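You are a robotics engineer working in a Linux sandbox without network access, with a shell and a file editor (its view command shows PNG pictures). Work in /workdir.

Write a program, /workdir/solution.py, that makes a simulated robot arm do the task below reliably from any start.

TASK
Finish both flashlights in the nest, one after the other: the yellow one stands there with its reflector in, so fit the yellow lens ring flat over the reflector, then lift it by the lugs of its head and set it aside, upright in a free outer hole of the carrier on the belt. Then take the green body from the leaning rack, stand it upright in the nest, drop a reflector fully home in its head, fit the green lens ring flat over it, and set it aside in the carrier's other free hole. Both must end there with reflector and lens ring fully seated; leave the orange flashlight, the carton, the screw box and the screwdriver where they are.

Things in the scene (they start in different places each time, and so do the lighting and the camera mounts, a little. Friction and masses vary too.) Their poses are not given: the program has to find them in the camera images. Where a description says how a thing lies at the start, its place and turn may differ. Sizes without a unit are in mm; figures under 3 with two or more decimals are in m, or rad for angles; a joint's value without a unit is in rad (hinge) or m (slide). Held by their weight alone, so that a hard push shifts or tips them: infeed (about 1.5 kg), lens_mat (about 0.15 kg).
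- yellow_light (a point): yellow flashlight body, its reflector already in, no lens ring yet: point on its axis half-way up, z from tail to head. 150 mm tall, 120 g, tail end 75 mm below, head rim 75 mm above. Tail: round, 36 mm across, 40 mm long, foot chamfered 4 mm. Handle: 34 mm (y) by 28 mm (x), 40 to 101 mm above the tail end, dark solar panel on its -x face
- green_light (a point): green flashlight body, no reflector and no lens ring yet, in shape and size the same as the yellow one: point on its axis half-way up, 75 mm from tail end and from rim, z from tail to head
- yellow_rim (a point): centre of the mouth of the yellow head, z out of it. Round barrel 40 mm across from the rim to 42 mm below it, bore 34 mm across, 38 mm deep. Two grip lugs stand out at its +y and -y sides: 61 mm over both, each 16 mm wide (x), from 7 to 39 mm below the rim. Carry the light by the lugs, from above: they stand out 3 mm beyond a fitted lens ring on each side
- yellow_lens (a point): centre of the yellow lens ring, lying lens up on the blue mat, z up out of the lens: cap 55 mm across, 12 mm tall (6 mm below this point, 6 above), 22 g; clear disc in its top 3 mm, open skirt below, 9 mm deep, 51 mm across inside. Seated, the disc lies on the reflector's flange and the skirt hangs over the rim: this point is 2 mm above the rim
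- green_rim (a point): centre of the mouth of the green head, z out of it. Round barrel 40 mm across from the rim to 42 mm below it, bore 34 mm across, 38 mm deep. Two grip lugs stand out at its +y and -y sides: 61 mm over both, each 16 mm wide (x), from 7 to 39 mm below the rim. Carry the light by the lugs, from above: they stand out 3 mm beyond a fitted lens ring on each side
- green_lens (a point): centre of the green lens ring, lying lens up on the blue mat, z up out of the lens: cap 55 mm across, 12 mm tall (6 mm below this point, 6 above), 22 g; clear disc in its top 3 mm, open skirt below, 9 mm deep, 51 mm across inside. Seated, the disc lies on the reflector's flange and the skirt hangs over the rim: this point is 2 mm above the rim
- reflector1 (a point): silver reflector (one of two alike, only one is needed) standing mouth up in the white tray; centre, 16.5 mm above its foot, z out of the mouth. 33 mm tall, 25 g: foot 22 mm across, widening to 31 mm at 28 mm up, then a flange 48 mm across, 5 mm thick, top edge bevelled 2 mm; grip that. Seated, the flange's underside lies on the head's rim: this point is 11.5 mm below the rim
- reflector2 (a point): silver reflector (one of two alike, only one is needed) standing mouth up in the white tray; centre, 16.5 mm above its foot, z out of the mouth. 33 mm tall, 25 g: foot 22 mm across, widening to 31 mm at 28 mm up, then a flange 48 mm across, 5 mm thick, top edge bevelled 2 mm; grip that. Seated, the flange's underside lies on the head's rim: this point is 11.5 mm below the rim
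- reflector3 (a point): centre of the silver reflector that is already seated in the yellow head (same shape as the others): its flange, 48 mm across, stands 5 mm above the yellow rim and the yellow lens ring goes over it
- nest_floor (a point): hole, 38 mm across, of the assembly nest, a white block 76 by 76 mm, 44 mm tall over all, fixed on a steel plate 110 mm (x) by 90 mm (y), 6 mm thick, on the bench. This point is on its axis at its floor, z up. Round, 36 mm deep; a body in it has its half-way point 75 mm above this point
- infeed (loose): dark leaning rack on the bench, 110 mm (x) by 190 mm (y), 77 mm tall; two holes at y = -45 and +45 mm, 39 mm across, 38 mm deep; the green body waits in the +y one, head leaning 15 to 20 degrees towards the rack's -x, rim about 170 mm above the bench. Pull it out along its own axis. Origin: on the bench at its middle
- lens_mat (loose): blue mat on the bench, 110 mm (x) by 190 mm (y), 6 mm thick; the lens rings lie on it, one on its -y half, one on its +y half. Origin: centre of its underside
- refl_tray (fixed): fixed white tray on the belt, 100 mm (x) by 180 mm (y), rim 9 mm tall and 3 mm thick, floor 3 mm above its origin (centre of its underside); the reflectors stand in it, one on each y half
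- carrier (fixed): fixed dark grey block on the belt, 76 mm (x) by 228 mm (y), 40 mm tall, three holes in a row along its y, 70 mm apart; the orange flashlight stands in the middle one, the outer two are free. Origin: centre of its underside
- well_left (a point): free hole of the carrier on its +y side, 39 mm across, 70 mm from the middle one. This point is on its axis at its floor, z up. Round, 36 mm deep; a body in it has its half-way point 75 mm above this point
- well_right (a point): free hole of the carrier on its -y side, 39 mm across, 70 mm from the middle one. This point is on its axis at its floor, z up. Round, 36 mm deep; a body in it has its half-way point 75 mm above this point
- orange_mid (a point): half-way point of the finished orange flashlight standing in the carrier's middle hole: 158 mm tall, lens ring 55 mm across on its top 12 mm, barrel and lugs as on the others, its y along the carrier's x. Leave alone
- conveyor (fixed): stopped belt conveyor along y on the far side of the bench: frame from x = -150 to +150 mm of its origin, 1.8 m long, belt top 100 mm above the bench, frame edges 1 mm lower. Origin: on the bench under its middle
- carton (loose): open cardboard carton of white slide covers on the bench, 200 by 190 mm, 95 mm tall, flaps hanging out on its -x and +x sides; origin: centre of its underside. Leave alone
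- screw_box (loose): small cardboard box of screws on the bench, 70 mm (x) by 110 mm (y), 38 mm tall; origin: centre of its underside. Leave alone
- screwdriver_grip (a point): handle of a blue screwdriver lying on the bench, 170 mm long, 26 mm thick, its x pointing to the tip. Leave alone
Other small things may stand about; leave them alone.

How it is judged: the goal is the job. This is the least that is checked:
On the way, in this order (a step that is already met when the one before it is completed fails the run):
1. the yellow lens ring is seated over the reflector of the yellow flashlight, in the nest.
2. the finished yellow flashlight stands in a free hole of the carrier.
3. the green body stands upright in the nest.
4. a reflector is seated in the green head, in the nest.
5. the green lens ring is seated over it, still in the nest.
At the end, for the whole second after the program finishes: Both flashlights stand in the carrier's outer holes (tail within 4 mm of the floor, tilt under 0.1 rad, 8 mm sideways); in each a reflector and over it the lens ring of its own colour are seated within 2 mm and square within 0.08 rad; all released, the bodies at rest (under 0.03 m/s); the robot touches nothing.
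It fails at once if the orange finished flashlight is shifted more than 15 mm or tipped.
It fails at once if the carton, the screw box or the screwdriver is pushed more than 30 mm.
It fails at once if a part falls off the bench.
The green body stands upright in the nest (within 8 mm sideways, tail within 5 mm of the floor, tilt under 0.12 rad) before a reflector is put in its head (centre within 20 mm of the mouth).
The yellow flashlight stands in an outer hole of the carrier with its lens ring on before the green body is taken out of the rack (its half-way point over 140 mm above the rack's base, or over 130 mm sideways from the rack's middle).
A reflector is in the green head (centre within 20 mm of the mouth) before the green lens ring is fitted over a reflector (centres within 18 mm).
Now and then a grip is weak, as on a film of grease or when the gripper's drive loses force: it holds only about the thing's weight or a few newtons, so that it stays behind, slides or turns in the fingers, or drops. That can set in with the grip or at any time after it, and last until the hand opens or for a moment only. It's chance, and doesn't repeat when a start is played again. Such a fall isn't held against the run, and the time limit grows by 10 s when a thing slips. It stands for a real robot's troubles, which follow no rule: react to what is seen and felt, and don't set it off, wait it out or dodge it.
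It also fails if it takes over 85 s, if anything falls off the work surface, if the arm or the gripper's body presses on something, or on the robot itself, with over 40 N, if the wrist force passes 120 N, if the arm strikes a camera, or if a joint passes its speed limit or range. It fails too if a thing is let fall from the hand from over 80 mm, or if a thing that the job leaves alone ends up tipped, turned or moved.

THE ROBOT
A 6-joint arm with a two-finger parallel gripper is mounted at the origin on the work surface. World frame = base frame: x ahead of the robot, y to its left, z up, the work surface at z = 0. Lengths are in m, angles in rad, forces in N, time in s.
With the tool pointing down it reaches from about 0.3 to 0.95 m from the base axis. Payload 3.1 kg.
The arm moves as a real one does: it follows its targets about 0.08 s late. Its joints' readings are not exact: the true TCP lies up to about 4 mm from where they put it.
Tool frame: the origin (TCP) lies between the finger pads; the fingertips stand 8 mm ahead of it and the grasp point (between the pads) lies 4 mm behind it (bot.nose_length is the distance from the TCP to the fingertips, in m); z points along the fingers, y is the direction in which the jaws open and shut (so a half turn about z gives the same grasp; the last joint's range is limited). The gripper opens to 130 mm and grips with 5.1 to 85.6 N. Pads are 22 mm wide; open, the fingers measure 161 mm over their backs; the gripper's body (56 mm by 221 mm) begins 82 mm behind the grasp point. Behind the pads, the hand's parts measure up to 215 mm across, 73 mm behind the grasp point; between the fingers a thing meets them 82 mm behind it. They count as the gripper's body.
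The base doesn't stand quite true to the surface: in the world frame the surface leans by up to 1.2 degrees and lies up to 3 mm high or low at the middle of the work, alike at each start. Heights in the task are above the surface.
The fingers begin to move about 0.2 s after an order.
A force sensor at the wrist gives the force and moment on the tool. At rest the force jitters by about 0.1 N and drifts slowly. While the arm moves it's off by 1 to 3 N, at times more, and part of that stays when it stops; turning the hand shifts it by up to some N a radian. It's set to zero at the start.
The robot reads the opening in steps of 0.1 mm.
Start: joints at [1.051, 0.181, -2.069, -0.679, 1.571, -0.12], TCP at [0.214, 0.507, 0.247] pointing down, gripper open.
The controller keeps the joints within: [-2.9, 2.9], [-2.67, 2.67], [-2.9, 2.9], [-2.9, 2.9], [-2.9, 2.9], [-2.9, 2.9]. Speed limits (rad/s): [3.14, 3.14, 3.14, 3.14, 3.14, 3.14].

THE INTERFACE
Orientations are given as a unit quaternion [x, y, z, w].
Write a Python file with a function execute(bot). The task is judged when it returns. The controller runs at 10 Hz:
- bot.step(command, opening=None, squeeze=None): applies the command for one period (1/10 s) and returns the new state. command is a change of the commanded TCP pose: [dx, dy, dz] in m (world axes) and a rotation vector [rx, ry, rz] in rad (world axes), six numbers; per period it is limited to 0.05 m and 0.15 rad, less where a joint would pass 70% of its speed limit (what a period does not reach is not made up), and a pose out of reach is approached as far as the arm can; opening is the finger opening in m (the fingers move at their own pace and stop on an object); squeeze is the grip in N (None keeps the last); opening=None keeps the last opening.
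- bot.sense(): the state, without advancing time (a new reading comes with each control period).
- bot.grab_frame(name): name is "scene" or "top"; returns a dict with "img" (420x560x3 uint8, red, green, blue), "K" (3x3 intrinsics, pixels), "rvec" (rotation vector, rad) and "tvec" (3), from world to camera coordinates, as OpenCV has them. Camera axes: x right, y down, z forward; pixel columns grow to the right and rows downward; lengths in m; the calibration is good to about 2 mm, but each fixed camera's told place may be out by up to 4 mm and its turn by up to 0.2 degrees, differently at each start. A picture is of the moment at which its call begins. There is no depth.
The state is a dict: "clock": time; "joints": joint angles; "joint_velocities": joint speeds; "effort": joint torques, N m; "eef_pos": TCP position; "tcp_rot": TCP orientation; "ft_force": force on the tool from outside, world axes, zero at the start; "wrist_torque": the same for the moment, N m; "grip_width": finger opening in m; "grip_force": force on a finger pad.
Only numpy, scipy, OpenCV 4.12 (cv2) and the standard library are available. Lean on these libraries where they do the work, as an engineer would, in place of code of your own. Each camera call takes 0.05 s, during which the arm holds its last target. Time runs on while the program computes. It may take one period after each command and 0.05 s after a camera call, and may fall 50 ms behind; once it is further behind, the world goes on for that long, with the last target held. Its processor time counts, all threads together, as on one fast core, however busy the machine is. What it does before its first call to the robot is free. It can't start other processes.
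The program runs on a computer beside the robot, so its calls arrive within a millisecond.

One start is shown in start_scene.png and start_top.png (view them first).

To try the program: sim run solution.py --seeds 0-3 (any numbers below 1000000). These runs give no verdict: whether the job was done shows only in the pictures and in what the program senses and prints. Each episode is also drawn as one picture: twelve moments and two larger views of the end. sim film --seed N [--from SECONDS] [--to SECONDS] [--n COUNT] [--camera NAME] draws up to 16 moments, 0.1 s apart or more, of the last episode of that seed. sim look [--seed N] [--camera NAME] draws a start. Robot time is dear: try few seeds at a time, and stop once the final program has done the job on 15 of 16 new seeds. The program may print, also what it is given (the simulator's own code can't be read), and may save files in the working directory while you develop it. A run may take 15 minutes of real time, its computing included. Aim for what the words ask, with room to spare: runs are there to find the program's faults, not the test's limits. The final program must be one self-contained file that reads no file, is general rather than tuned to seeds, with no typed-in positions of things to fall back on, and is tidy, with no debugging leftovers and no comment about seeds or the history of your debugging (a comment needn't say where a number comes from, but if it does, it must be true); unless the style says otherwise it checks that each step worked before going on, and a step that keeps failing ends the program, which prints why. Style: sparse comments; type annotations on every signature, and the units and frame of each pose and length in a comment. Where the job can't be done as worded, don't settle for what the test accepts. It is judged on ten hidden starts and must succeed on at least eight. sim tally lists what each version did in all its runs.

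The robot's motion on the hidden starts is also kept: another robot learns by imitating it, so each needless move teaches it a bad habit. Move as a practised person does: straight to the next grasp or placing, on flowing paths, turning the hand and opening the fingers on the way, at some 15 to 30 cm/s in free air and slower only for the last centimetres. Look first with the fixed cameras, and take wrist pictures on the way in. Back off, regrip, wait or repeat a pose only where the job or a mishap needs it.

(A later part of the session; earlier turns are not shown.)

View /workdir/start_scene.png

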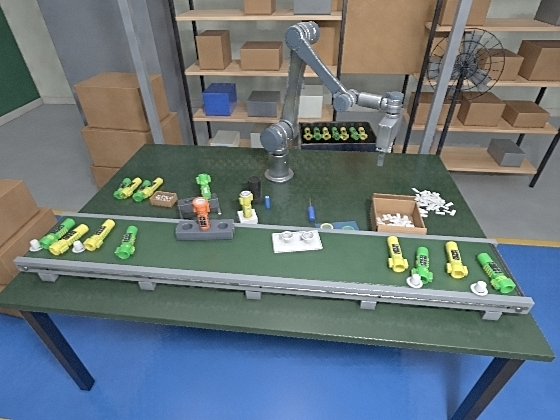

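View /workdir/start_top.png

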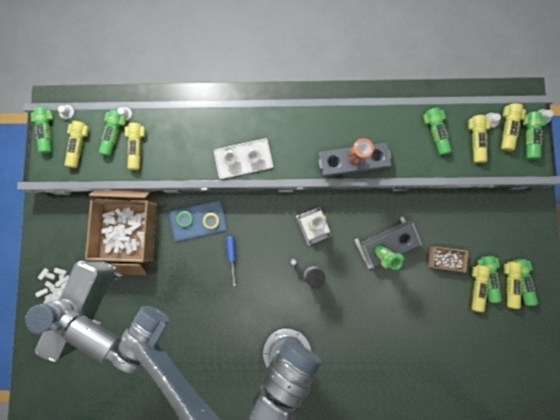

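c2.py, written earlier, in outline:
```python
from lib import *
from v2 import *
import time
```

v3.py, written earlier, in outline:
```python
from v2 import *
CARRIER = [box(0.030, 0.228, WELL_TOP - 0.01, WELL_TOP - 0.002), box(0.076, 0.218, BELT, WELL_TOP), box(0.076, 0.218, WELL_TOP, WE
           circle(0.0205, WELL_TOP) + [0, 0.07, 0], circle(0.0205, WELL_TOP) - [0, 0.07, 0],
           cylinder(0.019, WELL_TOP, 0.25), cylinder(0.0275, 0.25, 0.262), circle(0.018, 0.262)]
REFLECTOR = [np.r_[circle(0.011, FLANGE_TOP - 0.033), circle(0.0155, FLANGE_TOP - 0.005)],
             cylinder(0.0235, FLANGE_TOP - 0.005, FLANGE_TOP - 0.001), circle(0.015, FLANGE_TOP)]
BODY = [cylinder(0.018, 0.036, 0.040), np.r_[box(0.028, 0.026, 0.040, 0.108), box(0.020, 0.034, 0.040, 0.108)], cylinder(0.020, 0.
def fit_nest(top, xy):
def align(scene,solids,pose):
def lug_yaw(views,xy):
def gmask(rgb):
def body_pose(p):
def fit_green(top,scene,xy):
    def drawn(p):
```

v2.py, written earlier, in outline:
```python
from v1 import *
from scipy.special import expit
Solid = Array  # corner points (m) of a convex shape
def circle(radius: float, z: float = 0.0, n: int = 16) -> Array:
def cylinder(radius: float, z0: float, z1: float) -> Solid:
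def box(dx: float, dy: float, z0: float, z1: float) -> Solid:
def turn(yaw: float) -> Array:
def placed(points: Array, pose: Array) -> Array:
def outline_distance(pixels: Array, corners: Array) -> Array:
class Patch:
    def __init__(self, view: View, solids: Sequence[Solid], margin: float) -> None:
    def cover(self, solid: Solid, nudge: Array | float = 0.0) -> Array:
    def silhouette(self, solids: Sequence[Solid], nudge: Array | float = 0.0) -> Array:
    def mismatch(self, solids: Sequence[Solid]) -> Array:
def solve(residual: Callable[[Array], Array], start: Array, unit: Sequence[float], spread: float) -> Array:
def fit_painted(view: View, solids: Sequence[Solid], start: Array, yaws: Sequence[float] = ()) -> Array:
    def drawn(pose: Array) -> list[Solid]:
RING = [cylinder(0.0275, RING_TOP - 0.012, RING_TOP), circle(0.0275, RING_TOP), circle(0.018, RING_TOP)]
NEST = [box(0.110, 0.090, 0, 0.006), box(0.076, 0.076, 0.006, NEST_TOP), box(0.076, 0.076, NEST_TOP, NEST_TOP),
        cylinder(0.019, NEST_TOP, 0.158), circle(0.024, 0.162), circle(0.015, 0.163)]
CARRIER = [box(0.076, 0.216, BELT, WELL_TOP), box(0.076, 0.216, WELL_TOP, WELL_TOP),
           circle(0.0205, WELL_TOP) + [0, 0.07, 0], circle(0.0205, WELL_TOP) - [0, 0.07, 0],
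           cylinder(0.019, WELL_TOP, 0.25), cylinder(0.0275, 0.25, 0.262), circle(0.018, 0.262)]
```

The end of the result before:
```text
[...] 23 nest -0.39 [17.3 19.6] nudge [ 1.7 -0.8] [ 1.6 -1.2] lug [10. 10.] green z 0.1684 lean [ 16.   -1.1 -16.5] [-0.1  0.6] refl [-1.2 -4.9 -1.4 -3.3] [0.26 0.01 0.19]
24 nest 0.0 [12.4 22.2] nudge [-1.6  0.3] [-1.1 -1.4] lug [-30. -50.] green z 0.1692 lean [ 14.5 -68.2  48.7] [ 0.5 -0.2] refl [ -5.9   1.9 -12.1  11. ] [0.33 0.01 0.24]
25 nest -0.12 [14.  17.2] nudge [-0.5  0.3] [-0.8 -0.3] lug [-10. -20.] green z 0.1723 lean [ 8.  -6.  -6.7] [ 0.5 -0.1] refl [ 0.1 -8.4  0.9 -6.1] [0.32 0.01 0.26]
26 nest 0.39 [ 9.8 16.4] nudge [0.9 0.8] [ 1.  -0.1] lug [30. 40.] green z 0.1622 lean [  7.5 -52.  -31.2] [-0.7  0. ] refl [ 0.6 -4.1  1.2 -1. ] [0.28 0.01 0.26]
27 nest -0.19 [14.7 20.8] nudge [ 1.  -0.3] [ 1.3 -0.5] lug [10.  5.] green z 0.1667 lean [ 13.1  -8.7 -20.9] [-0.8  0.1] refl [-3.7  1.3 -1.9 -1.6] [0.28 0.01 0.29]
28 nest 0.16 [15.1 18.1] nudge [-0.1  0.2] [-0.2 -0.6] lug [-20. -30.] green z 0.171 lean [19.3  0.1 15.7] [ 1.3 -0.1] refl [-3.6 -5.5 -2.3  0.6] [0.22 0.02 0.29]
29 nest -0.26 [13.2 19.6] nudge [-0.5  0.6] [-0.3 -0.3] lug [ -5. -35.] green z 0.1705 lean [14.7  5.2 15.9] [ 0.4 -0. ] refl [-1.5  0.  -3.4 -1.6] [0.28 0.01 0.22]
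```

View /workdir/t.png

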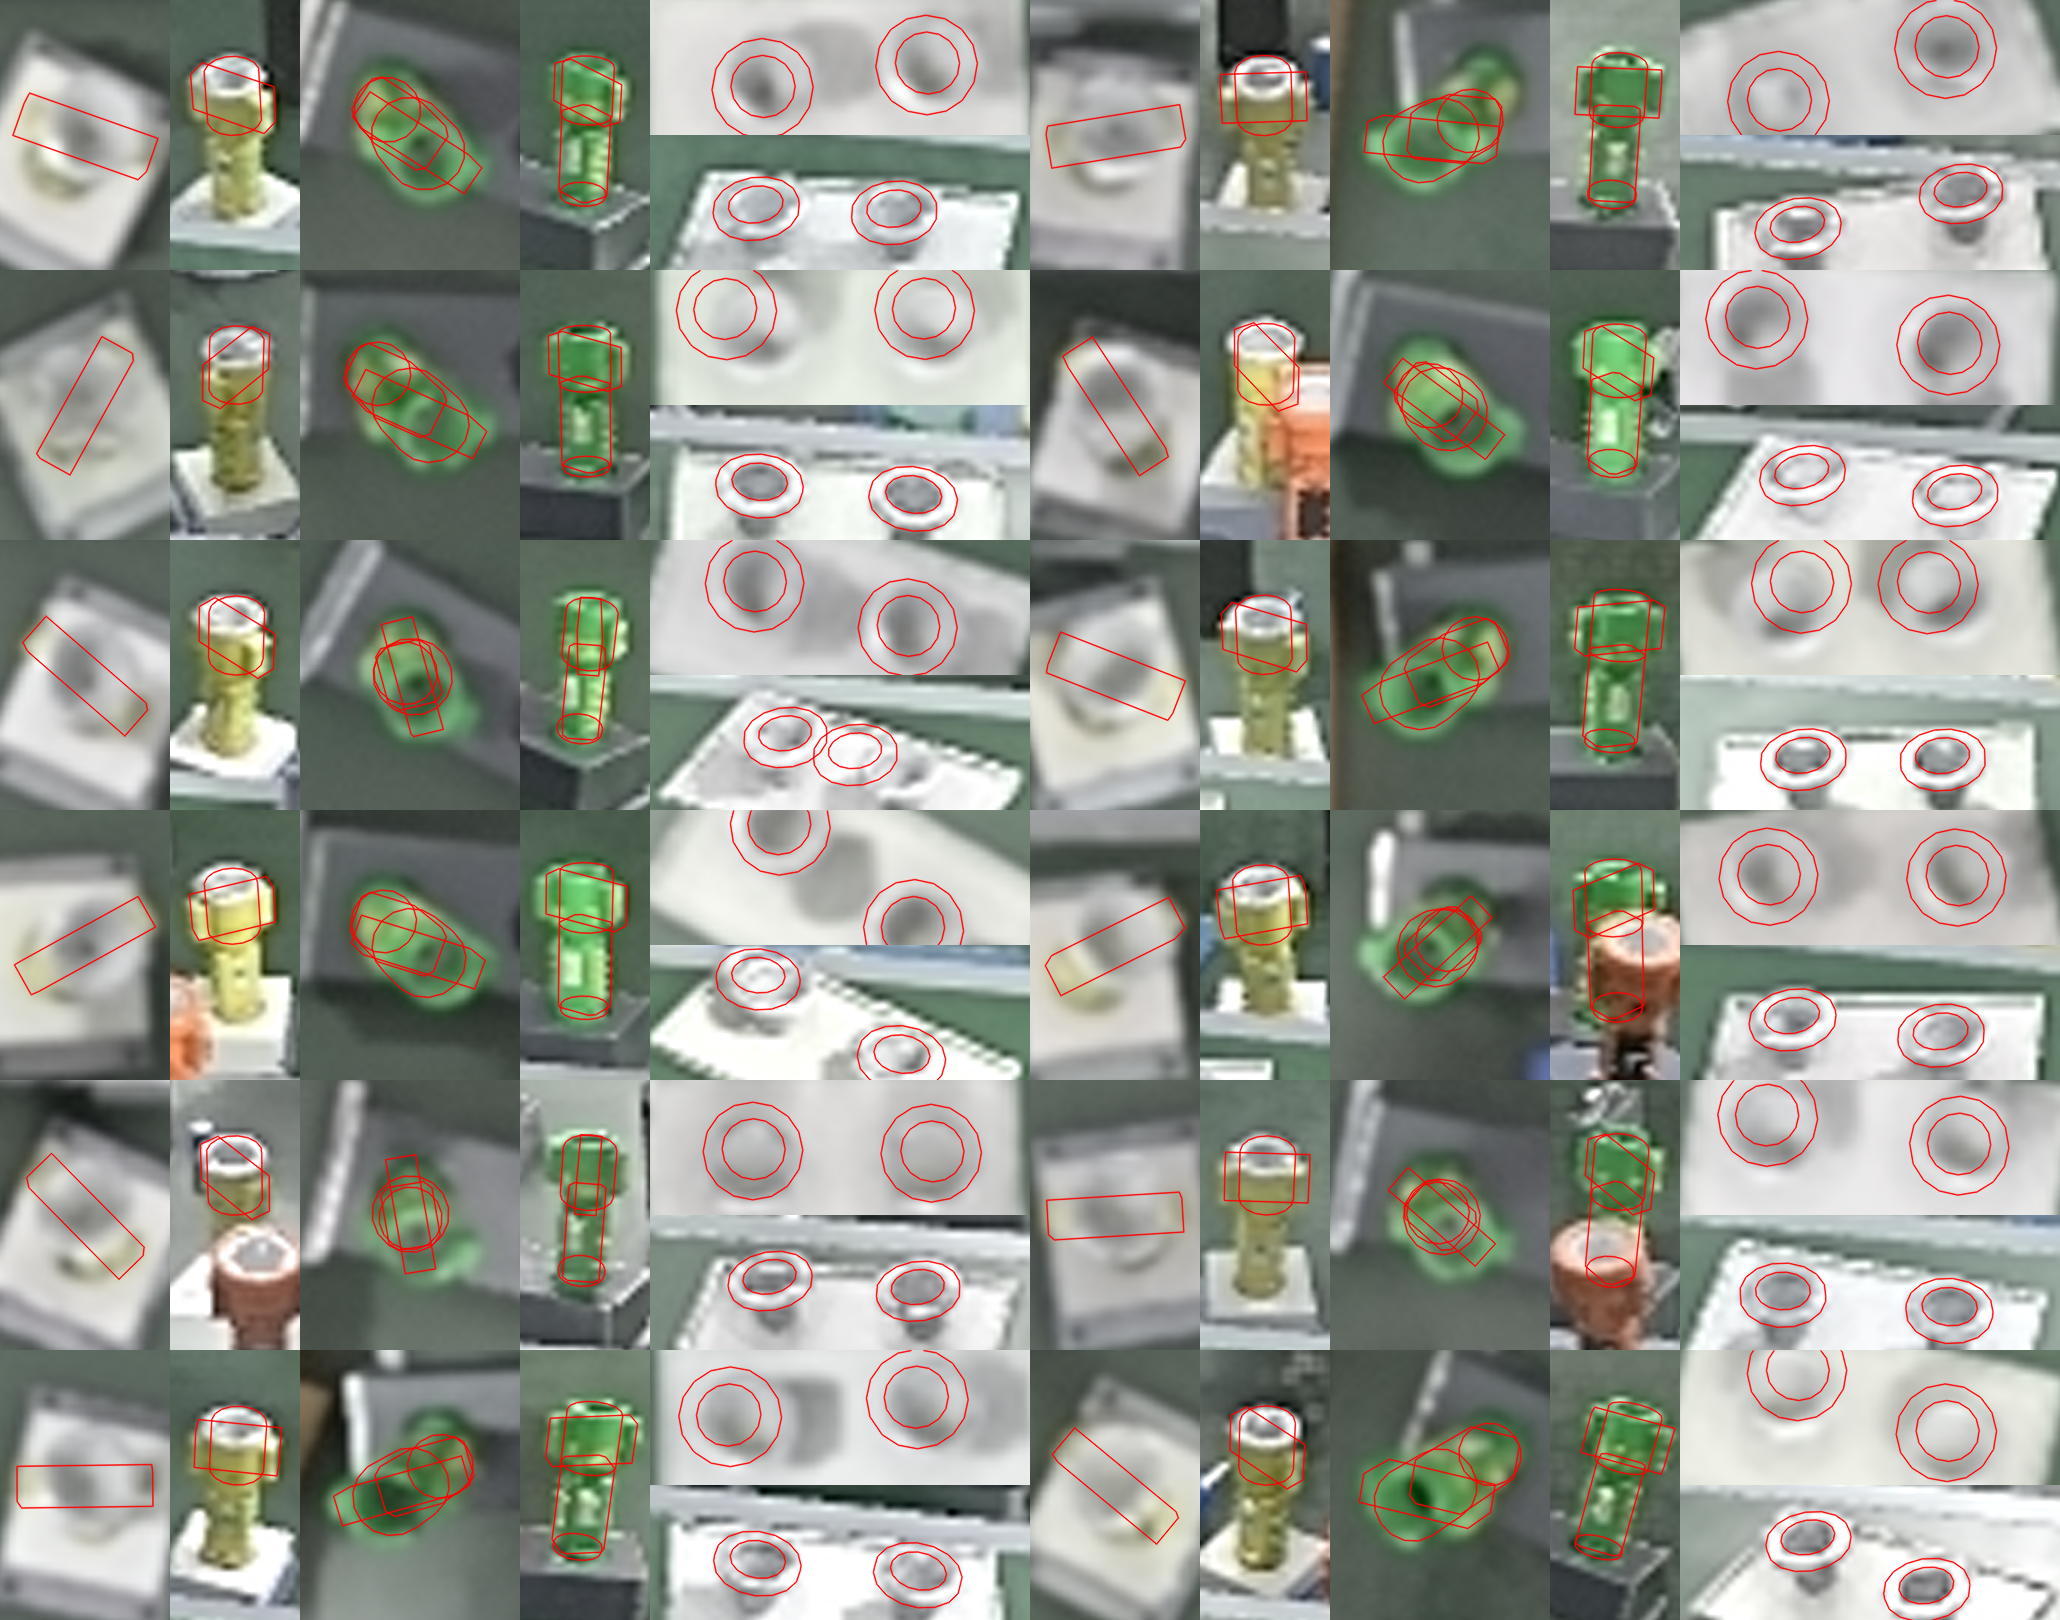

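```bash
cd /workdir; cat > c4.py <<'E'
from c2 import *
from v3 import *
F=pickle.load(open('data/fine.pkl','rb'));rows=[]
def rectify(v,c,z,h,step=.001):
    gx,gy=np.mgrid[-h:h+1e-9:step,-h:h+1e-9:step];return v.sample(v.project(np.stack([gx+c[0],gy+c[1],gx*0+z],-1)))
def circ_score(v,c,radii,z=FLANGE_TOP):
    g=cv2.GaussianBlur(rectify(v,c,z,.06).mean(2),(0,0),1.);gx,gy=np.gradient(g);m=np.hypot(gx,gy);w=1/(m+1e-3)/(m+2)
    X,Y=np.mgrid[-28:29,-28:29].astype(np.float32);r=np.hypot(X,Y)+1e-6;k=sum(np.exp(-.5*((r-a)/.8)**2)/a for a in radii)/r**2
    return sum(cv2.filter2D(a*w,-1,b*k) for a,b in((gx*gx-gy*gy,X*X-Y*Y),(2*gx*gy,2*X*Y),(m*m,r*r)))[30:-30,30:-30]
res={};D=[]
for i in range(30):
    d=load(i);T=View(d['top']);S=View(d['scene']);f=F[i]
    c=fit_painted(T,CARRIER,f['c'],[f['c'][2]]);S.k=S.k.copy();S.k[:2,2]+=align(S,CARRIER,c);D.append((T,S))
for radii in([15,24],[14,24],[15,23],[16,23],[15,22.5],[15],[16],[14],[24],[23]):
    E=[];sc=[]
    for i,(T,S) in enumerate(D):
        for sgn in(-1,1):
            c=placed(np.array([0,sgn*.045,0]),F[i]['t']);ss=[circ_score(v,c,radii) for v in(T,S)]
            a,b=[np.array(np.unravel_index(s.argmax(),s.shape))-30 for s in ss];E.append(a-b);sc.append([s.max()/len(radii) for s in ss])
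    E=np.array(E);print(radii,np.mean(sc,0).round(2),np.median(E,0),np.percentile(abs(E-np.median(E,0)),[50,80,95,100],axis=0).T.round(1).tolist())
for i in range(12):
    T,S=D[i];b=out[i]['b'][0];rows.append(np.hstack([crop(T,[b[0]+.04,b[1]-.04,.07],6,420,330),crop(S,[b[0]+.04,b[1]-.04,.07],5,300,330)]))
cv2.imwrite('t.png',np.vstack([np.hstack(rows[i:i+3]) for i in range(0,12,3)]))
E
export OMP_NUM_THREADS=1 OPENBLAS_NUM_THREADS=1; python3 c4.py
```

View /workdir/t.png

```text
[15, 24] [13.2  15.66] [-1. -1.] [[2.0, 5.0, 7.0, 11.0], [1.5, 3.2, 7.0, 11.0]]
[14, 24] [13.16 15.26] [-1. -1.] [[2.0, 5.2, 7.1, 10.0], [2.0, 6.0, 12.0, 32.0]]
[15, 23] [13.39 15.81] [-1.5 -1. ] [[1.5, 4.5, 6.5, 8.5], [1.5, 3.0, 8.0, 9.0]]
[16, 23] [13.54 15.95] [-1. -1.] [[2.0, 3.0, 6.0, 14.0], [2.0, 4.0, 6.0, 9.0]]
[15, 22.5] [13.4  15.78] [-1. -1.] [[2.0, 4.2, 6.0, 7.0], [1.0, 3.0, 7.1, 9.0]]
[15] [15.06 16.94] [-1. -1.] [[3.0, 10.2, 36.0, 40.0], [3.0, 9.0, 27.1, 35.0]]
[16] [14.92 17.11] [0. 0.] [[2.5, 9.2, 34.0, 37.0], [2.5, 7.2, 30.1, 38.0]]
[14] [15.19 16.45] [-1.  -0.5] [[7.0, 10.2, 33.1, 38.0], [4.5, 9.5, 30.6, 36.5]]
[24] [13.61 15.52] [-2.  -3.5] [[8.0, 21.0, 28.0, 29.0], [10.5, 18.7, 25.5, 41.5]]
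[23] [14.05 15.92] [ 0. -2.] [[3.0, 18.0, 28.1, 32.0], [5.0, 15.2, 23.2, 31.0]]
```

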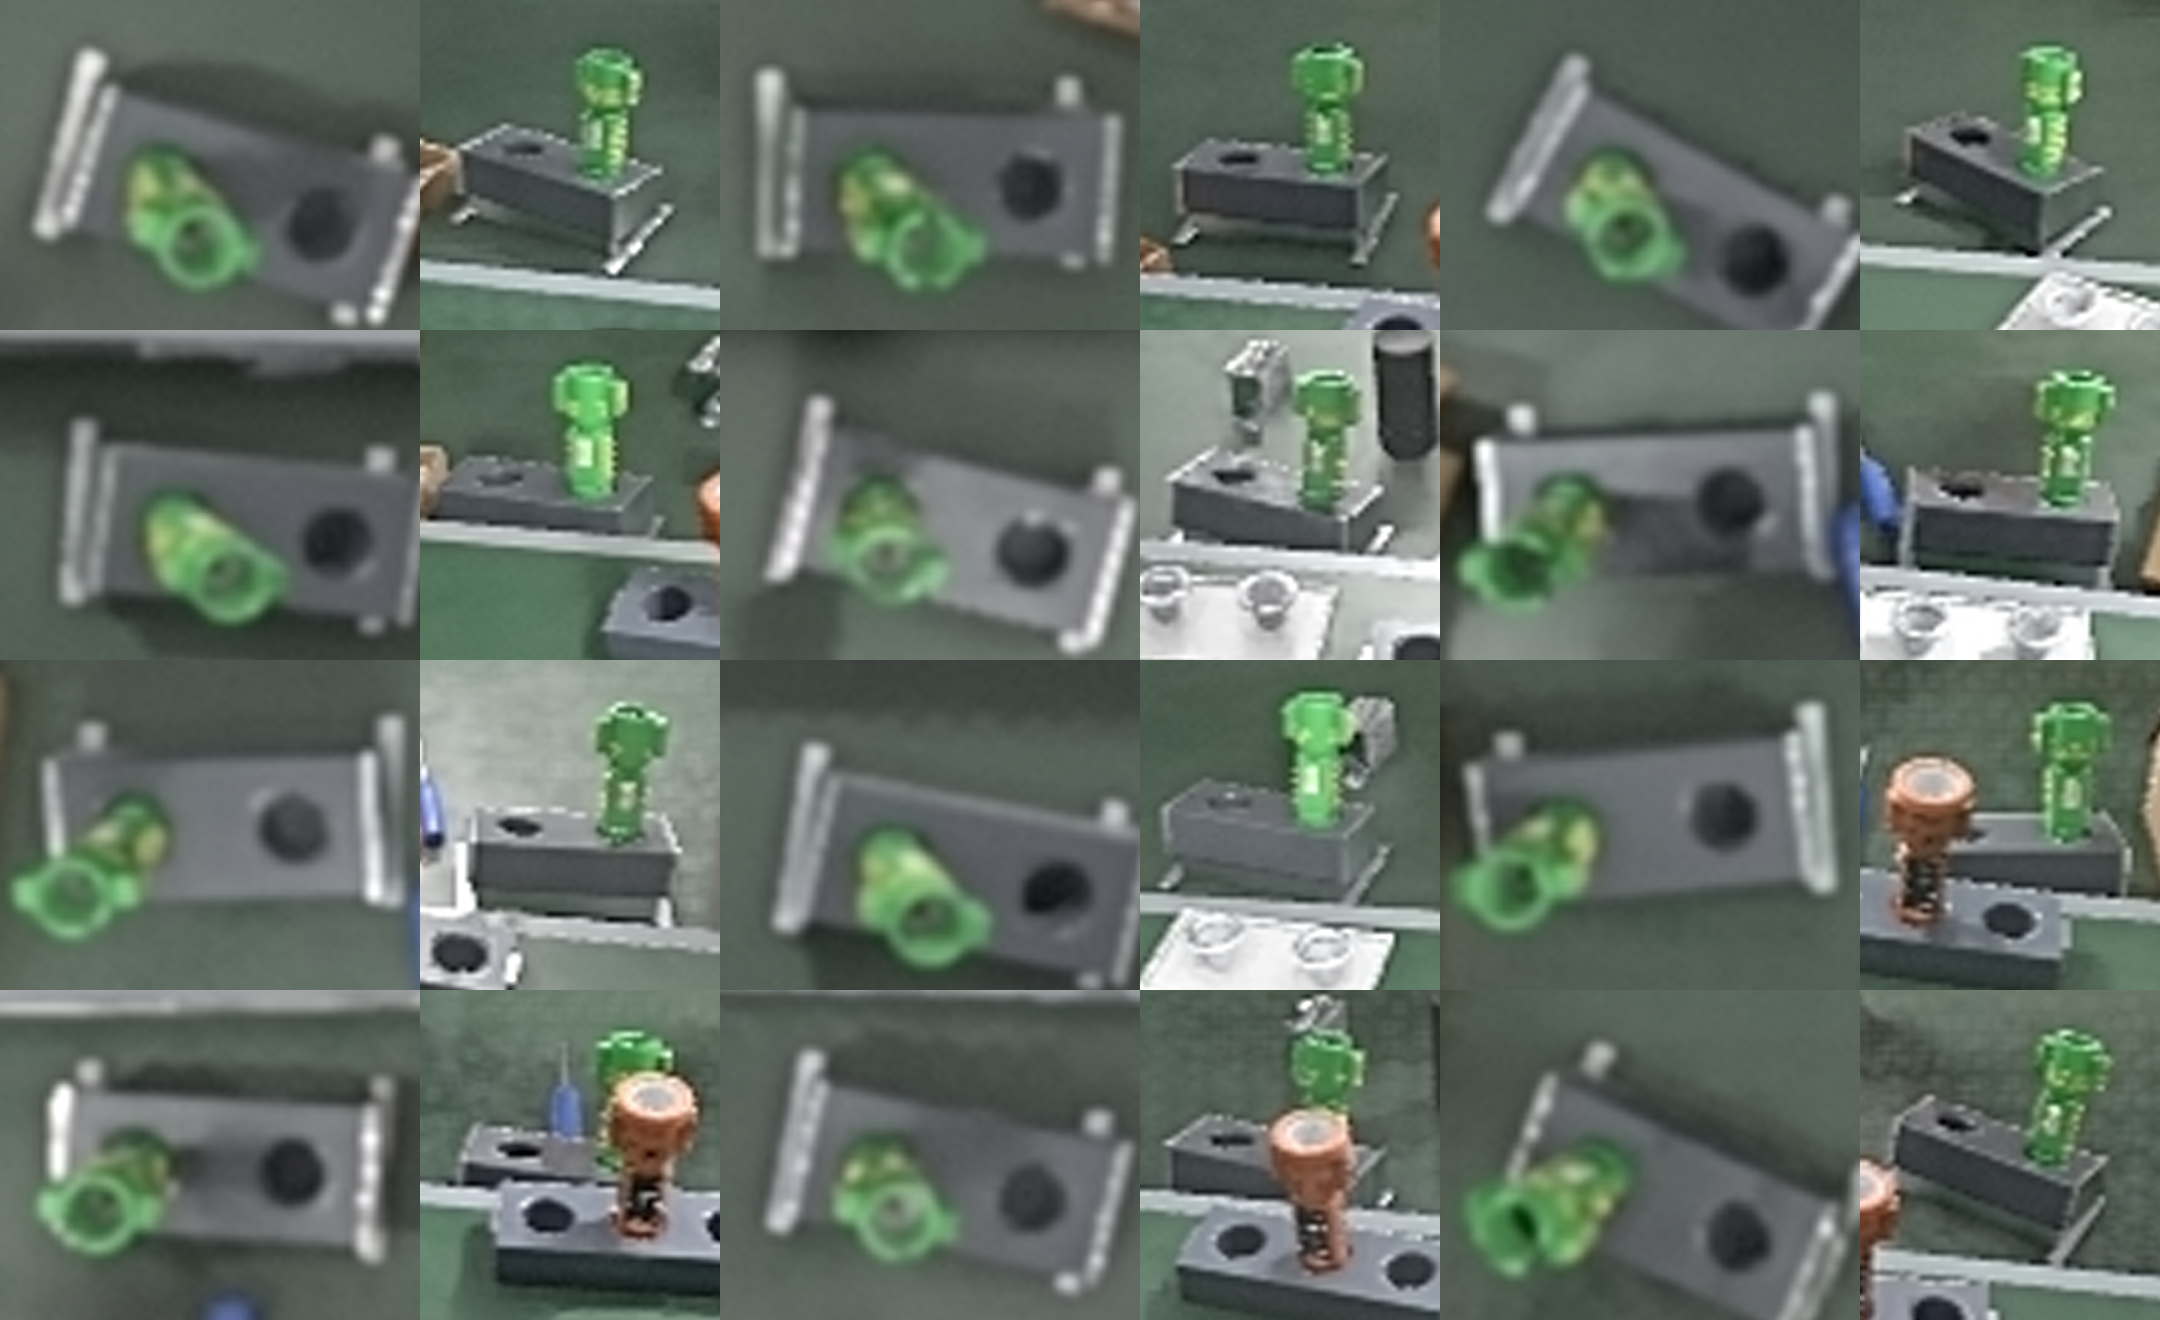

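```bash
cd /workdir; cat > v4.py <<'E'
from v3 import *
import v2
LUMA=np.float32([0.299,0.587,0.114])
def mismatch(self, solids):
    depth=np.array([outline_distance(self.pixels,self.view.project(s)) for s in reversed(solids)])
    luma=self.rgb@LUMA;out=[]
    across=(self.pixels-self.pixels.mean(axis=0)).T/10
    for seen,soft in((luma[:,None],SOFT[0]),(self.rgb[:,::2]-luma[:,None],SOFT[1])):
        cover=expit(-depth/soft);free=np.cumprod(1-cover,axis=0)
        basis=np.r_[cover[:1],cover[1:]*free[:-1],free[-1:],free[-1]*across]
        colours=np.linalg.solve(basis@basis.T+1e-3*np.eye(len(basis)),basis@seen)
        out.append((basis.T@colours-seen).ravel())
    return np.concatenate(out)
SOFT=[.4,.8]
Patch.mismatch=mismatch
G0=np.array([0.0,.0666,.080,.172,.089,.0,.0])
def rack(p,G=G0):
    Rt=Rotation.from_rotvec([0,-np.radians(15),0]).as_matrix();o=np.array([G[0],0,G[1]])
    S=[box(.110,.012,0,.005)+[0,s*G[4],0] for s in(-1,1)]
    S+=[s@Rt.T+o for s in(box(G[2],G[3]+.008,-.045,0),box(G[2],G[3]+.008,0,0),box(G[2],G[3],0,0),circle(.0205)-[0,.045,0])]
    R=Rotation.from_euler('ZYXZ'[1:],[-p[3],p[4],p[5]]).as_matrix();t=Rt@[0,.045,-.019]+o-R[:,2]*.019+[G[5],0,G[6]]
    S+=[s@R.T+t for s in(cylinder(.018,.038,.108),cylinder(.02,.108,.15),box(.016,.061,.111,.143),box(.016,.061,.143,.143),circle(.02,.15),circle(.0165,.15))]
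    return [placed(s,p) for s in S],turn(p[2])@R,placed(t+R[:,2]*.15,p)
def fit_rack(top,xy,G=G0):
    def start(yaw):
        p=np.array([0,0,yaw,.32,0,0]);p[:2]=xy-rack(p,G)[2][:2];return p
    c=[start(a) for a in np.arange(-.9,.91,.15)]
    patch=Patch(top,[s for p in c for s in rack(p,G)[0]],1)
    p=min(c,key=lambda p:np.abs(patch.mismatch(rack(p,G)[0])).sum())
    for m in(4,2.5):
        patch=Patch(top,rack(p,G)[0],m)
        p=solve(lambda p:np.r_[patch.mismatch(rack(p,G)[0])],p,[1e-3,1e-3,.01,.01,.01,.04],8.)
    return p
def find_rim(top,xy):
    q=top.plan(.172);c=greenness(q)+q[...,1]*.5
    return peak(band_mean(c,.016,.021)-.5*band_mean(c,0,.013)-.5*band_mean(c,.025,.030),distance_to(xy)<.04)[0]
E
cat > c5.py <<'E'
from c2 import *
from v4 import *
np.set_printoptions(precision=3)
rows=[];PP=[];VV=[]
for i in range(30):
    d=load(i);T=View(d['top']);t=time.time();xy=find_rim(T,out[i]['b'][0]);p=fit_rack(T,xy);S,R,rim=rack(p);PP.append(p);VV.append(T)
    print(i,np.degrees(p[2:]).round(1),rim,((rim[:2]-xy)*1000).round(1),round(time.time()-t,2))
    rows.append(crop(T,[*p[:2],.09],6,420,330,S))
cv2.imwrite('t.png',np.vstack([np.hstack(rows[i:i+5]) for i in range(0,25,5)]))
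pa=[Patch(T,rack(p)[0],3) for T,p in zip(VV,PP)]
for s in([.3,.8],[.4,.8],[.5,.8],[.4,.6],[.4,1.],[.4,1.2]):
    SOFT[:]=s;print(s,np.mean([np.mean(a.mismatch(rack(p)[0])**2) for a,p in zip(pa,PP)]))
SOFT[:]=[.4,.8]
Gs=[]
for a,p in list(zip(pa,PP))[:16]:
    x=solve(lambda x:a.mismatch(rack(x[:6],np.r_[x[6:],0,0])[0]),np.r_[p,G0[:5]],[1e-3,1e-3,.01,.01,.01,.04]+[1e-3]*5,8.);Gs.append(x[6:]*1000)
print(np.median(Gs,0),np.std(Gs,0))
E
export OMP_NUM_THREADS=1 OPENBLAS_NUM_THREADS=1; python3 c5.py
cat > c6.py <<'E'
exec(open('c4.py').read().split('for radii in')[0])
def score(v,c,rf,rin,rout,lam):
    g=rectify(v,c,FLANGE_TOP,.06).mean(2)
    X,Y=np.mgrid[-28:29,-28:29].astype(np.float32);r=np.hypot(X,Y)
    def m(a,r0):
        k=np.exp(-.5*((r-r0)/1.)**2);return cv2.filter2D(a,-1,k/k.sum())[30:-30,30:-30]
    g=g-g.mean();mu=m(g,rf);var=m(g*g,rf)-mu*mu
    e=[m(g*g,a)-2*mu*m(g,a)+mu*mu for a in(rin,rout)]
    return np.log(e[0]+10)+lam*np.log(e[1]+10)-(1+lam)*np.log(var+20)
for par in([19,13,24,1],[19,13,26,1],[19,13,26,0],[19,14,25,.5],[20,14,26,.5],[18.5,12,26,.5],[19.5,14,27,.3]):
    E=[]
    for i,(T,S) in enumerate(D):
        for sgn in(-1,1):
            c=placed(np.array([0,sgn*.045,0]),F[i]['t']);ss=[score(v,c,*par) for v in(T,S)]
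            e=sum(circ_score(v,c,[15.5,23]) for v in(T,S));k=np.array(np.unravel_index(e.argmax(),e.shape));near=np.hypot(*(np.mgrid[:61,:61]-k[:,None,None]))<9
            a,b=[np.array(np.unravel_index(np.where(near,s,-99).argmax(),s.shape)) for s in ss];E.append(np.r_[a-b,a-k,b-k])
    E=np.array(E);print(par,np.median(E,0),np.percentile(abs(E-np.median(E,0)),[50,80,95],axis=0).T.round(1).tolist())
E
python3 c6.py
```

View /workdir/t.png

```text
0 [-16.9  20.6  -0.8  -2.5] [ 0.328 -0.292  0.171] [-2.1  0.7] 0.47
1 [-3.6 19.6 -0.  -0. ] [ 0.296 -0.301  0.172] [-0.9  1.2] 0.57
2 [-28.5  19.5  -0.6  -5.3] [ 0.355 -0.217  0.172] [-1.9  1.5] 0.64
3 [-4.4 19.4 -0.5 -2.9] [ 0.415 -0.318  0.172] [-1.5 -1.4] 0.43
4 [-15.2  20.1   0.7  -0.3] [ 0.394 -0.131  0.171] [-2.1 -0.4] 0.64
5 [ 3.8 14.2  0.6 -1.5] [0.358 0.351 0.175] [-1.8 -4.3] 1.08
6 [ 2.3 19.3  0.5  0.7] [0.352 0.378 0.172] [-2.2 -1.2] 0.45
7 [-9.8 19.5 -0.1 -2.1] [ 0.353 -0.251  0.172] [-1.3  0.3] 0.38
8 [ 7.8 19.6  0.8  1.3] [0.39  0.376 0.172] [-2.6  0.1] 0.47
9 [-4.4 19.1  0.3 -0.1] [0.43  0.242 0.172] [-1.8  0.6] 0.81
10 [-11.4  20.6  -0.   -0.6] [ 0.412 -0.18   0.171] [-1.9 -0.9] 0.5
11 [-23.9  18.5   0.8   2.8] [0.326 0.355 0.172] [-1.4 -0.4] 0.42
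12 [-12.9  21.1   0.7   1.1] [0.39  0.244 0.17 ] [-3.   0.1] 0.63
13 [-20.9  18.7  -0.8  -4.1] [ 0.386 -0.222  0.172] [-1.3  1.5] 0.46
14 [ 2.7 20.5  0.4  4.2] [0.4   0.418 0.171] [-1.8 -0.2] 0.47
15 [12.7 20.3  0.2 -5.3] [ 0.385 -0.26   0.171] [-1.6 -0.1] 0.81
16 [ 0.7 18.8  0.3 -0. ] [ 0.423 -0.226  0.172] [-0.   0.8] 0.34
17 [ 7.5 18.8 -0.7 -4.2] [ 0.307 -0.309  0.172] [-1.6 -0.6] 0.48
18 [-0.9 16.3 -0.5 -2.6] [0.299 0.36  0.174] [-0.9 -1.1] 0.75
19 [27.7 20.   0.9  6.8] [0.308 0.36  0.171] [-1.2 -0.7] 0.48
20 [23.6 19.4 -0.4  0.7] [0.369 0.356 0.172] [-0.1  0.6] 0.53
21 [-14.4  20.6   0.1   1.5] [0.412 0.406 0.171] [-2.2 -0.2] 0.66
22 [-15.2  20.8  -0.3   4.4] [0.4   0.284 0.171] [-2.4  0.8] 0.54
23 [ 2.4 20.8 -0.2 -2.1] [ 0.388 -0.354  0.171] [-1.7 -0.9] 0.46
24 [-37.7  20.4  -0.8  -2.7] [ 0.426 -0.251  0.171] [-0.3  0.3] 0.48
25 [11.4 21.5  0.1 -0.2] [ 0.321 -0.303  0.17 ] [-2.7 -0.7] 0.42
26 [ 4.5 19.4  0.2  1.4] [ 0.392 -0.241  0.172] [-0.8  1. ] 0.48
27 [ 1.3 20.2 -0.5 -1.6] [ 0.412 -0.208  0.171] [-1.6  1.5] 0.29
28 [ 2.8 21.3  0.2  1. ] [0.305 0.31  0.17 ] [-4.5  0.1] 0.48
29 [ 1.1 20.5  0.5  5.1] [0.328 0.392 0.171] [-2.3  1.4] 0.43
[0.3, 0.8] 129.39081901528658
[0.4, 0.8] 126.205771517706
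[0.5, 0.8] 125.51530583335979
[0.4, 0.6] 127.08639759557403
[0.4, 1.0] 125.83901496774352
[0.4, 1.2] 125.87944037461419
[-11.763  61.744  72.904 175.426  89.366] [1.7   8.939 2.538 1.393 2.291]
[19, 13, 24, 1] [ 1.   1.  -1.   0.  -0.5 -1. ] [[2.0, 3.0, 5.0], [2.5, 5.0, 9.1], [2.0, 4.0, 5.0], [2.0, 4.0, 6.0], [1.5, 3.5, 6.5], [1.0, 3.2, 5.0]]
[19, 13, 26, 1] [ 1.   1.  -1.   0.   0.  -0.5] [[2.0, 3.0, 5.0], [3.0, 6.2, 10.1], [2.0, 4.0, 5.0], [2.0, 4.0, 6.0], [1.0, 4.0, 7.0], [1.5, 3.5, 5.5]]
[19, 13, 26, 0] [ 0.  1. -1.  0.  0.  0.] [[2.0, 4.0, 9.0], [3.0, 5.0, 7.0], [2.0, 4.0, 7.0], [1.5, 4.0, 6.0], [1.0, 3.0, 7.0], [1.5, 4.0, 5.0]]
[19, 14, 25, 0.5] [ 1.   0.5 -1.   0.   0.  -1. ] [[2.0, 3.0, 6.0], [2.5, 5.5, 9.6], [2.0, 4.0, 5.0], [2.0, 4.0, 6.0], [1.0, 4.0, 7.0], [1.0, 3.0, 5.0]]
[20, 14, 26, 0.5] [ 1.  0.  0.  0.  0. -1.] [[2.0, 4.0, 7.0], [3.0, 6.0, 10.0], [1.5, 4.0, 5.0], [2.0, 5.0, 7.0], [1.0, 4.0, 6.0], [2.0, 4.0, 6.0]]
[18.5, 12, 26, 0.5] [ 0.   0.5 -1.   0.  -0.5  0. ] [[2.0, 3.0, 4.0], [3.5, 5.5, 9.5], [2.0, 3.0, 4.0], [2.0, 4.0, 6.0], [1.5, 2.7, 5.5], [1.0, 3.0, 6.0]]
[19.5, 14, 27, 0.3] [ 1.   1.  -0.5  0.   0.  -1. ] [[2.0, 4.0, 7.0], [2.0, 6.0, 9.1], [1.5, 3.5, 4.5], [2.0, 5.0, 7.0], [1.0, 4.0, 7.0], [2.0, 4.0, 5.0]]
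```

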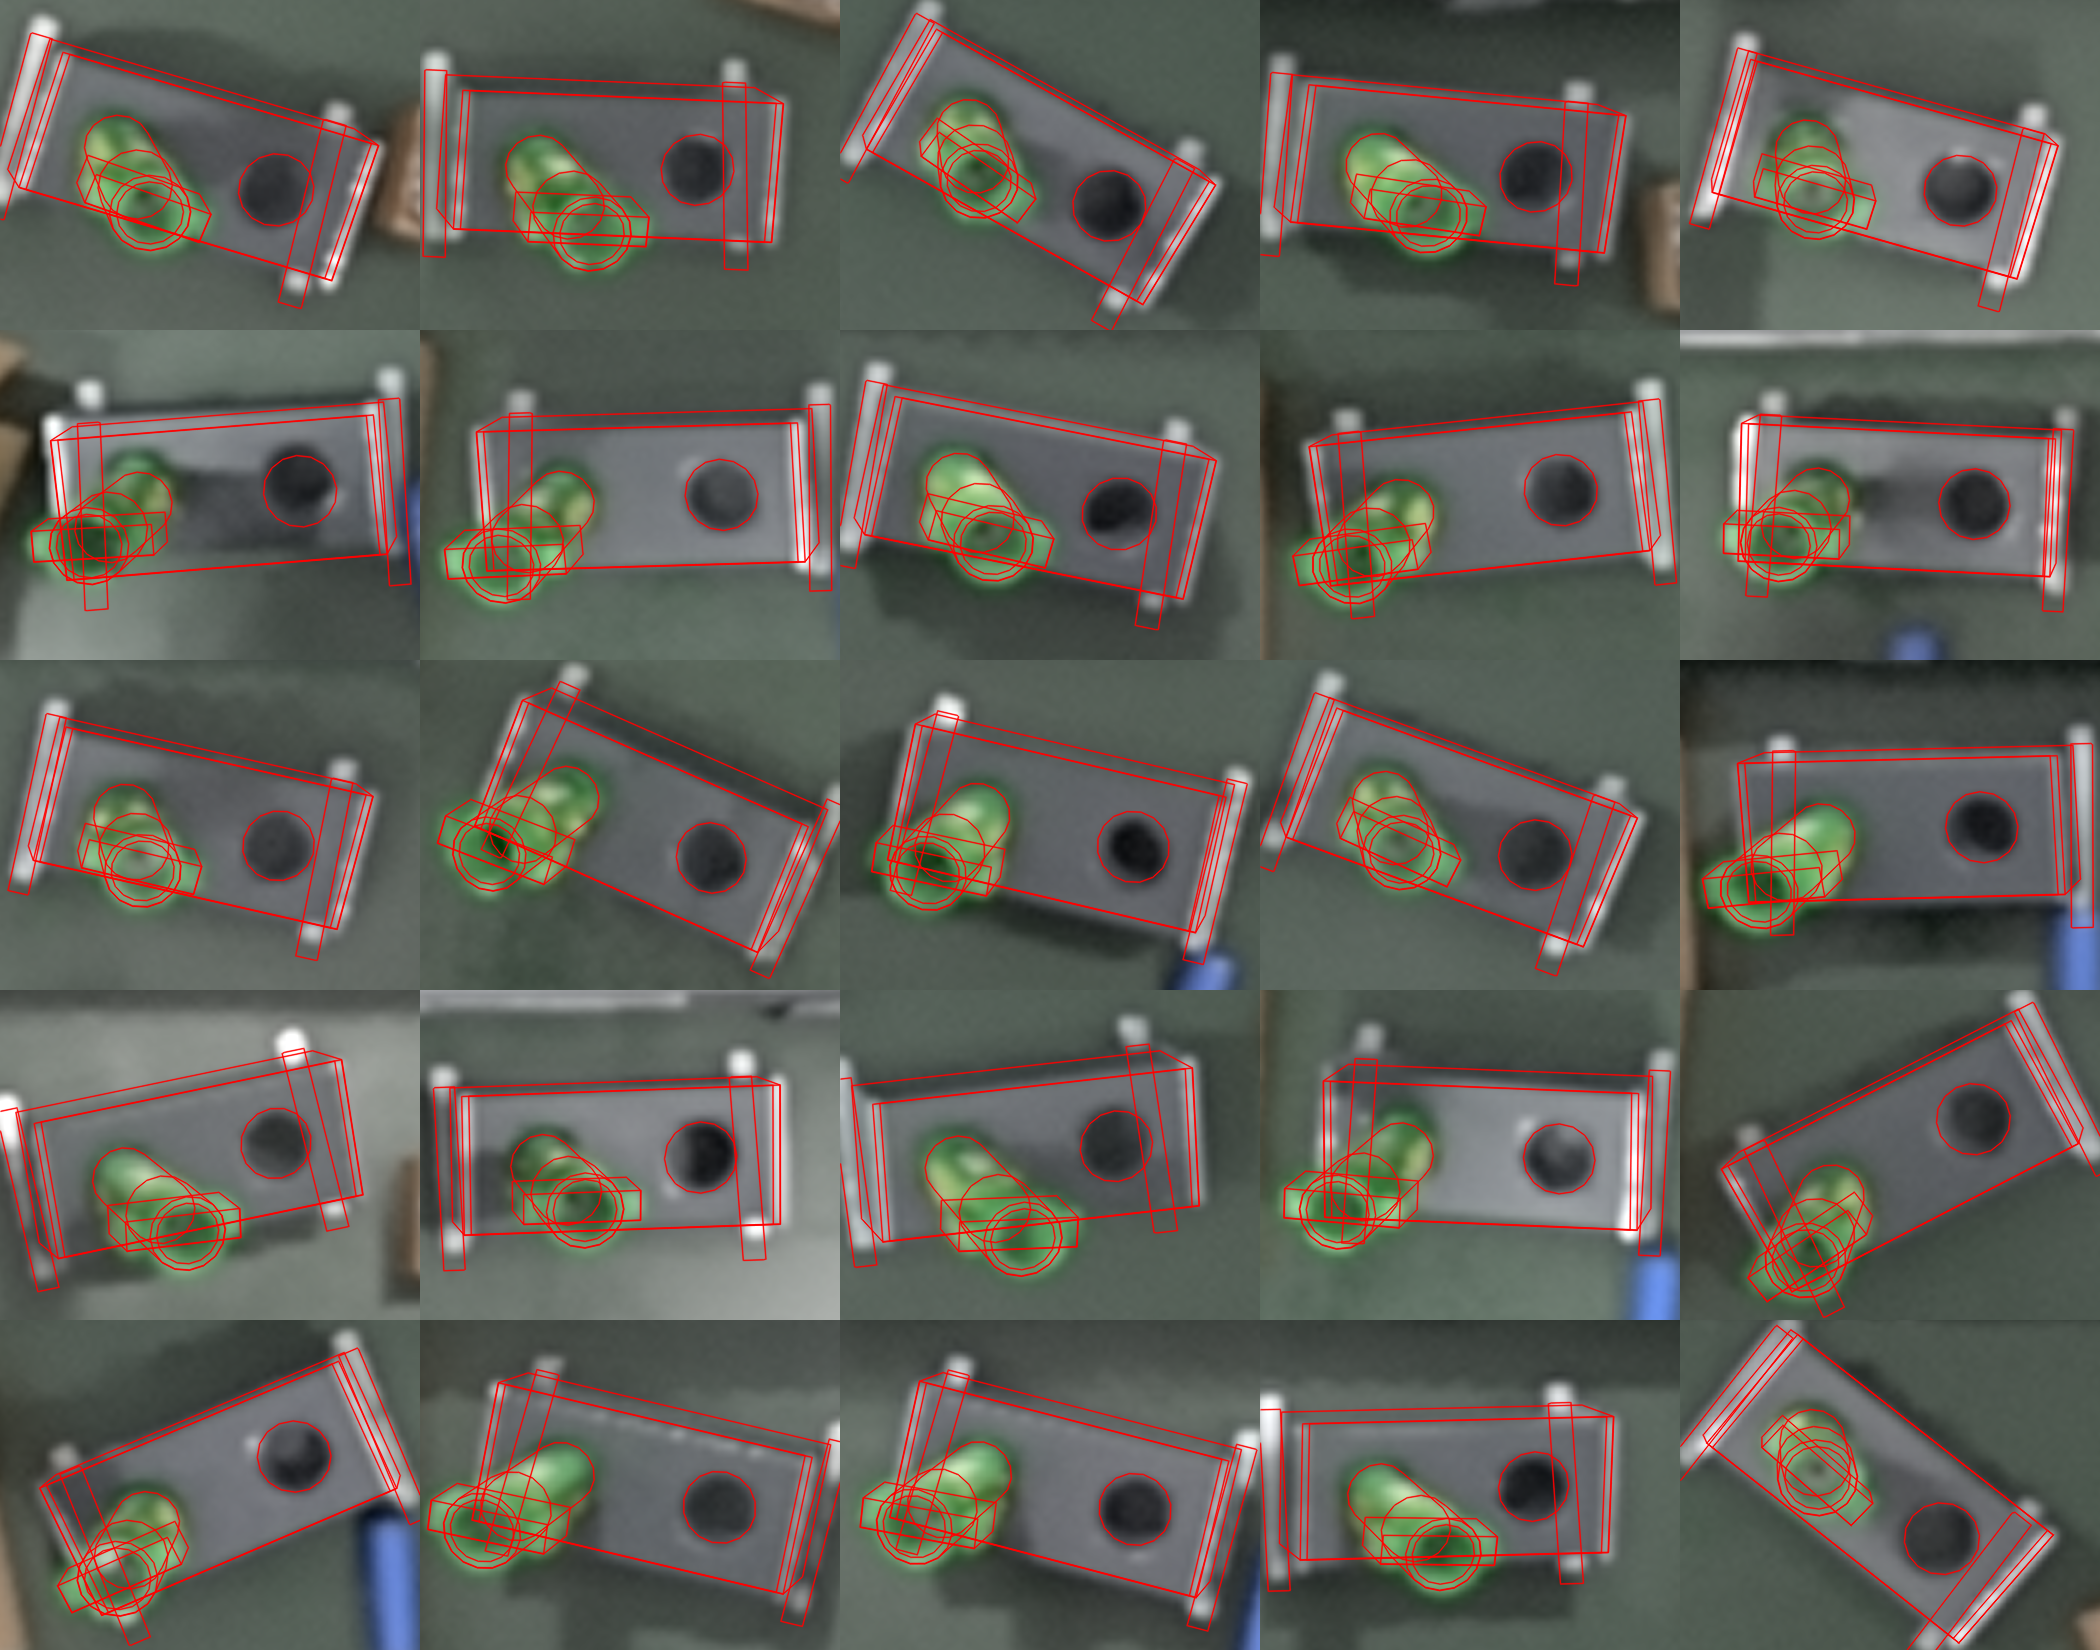

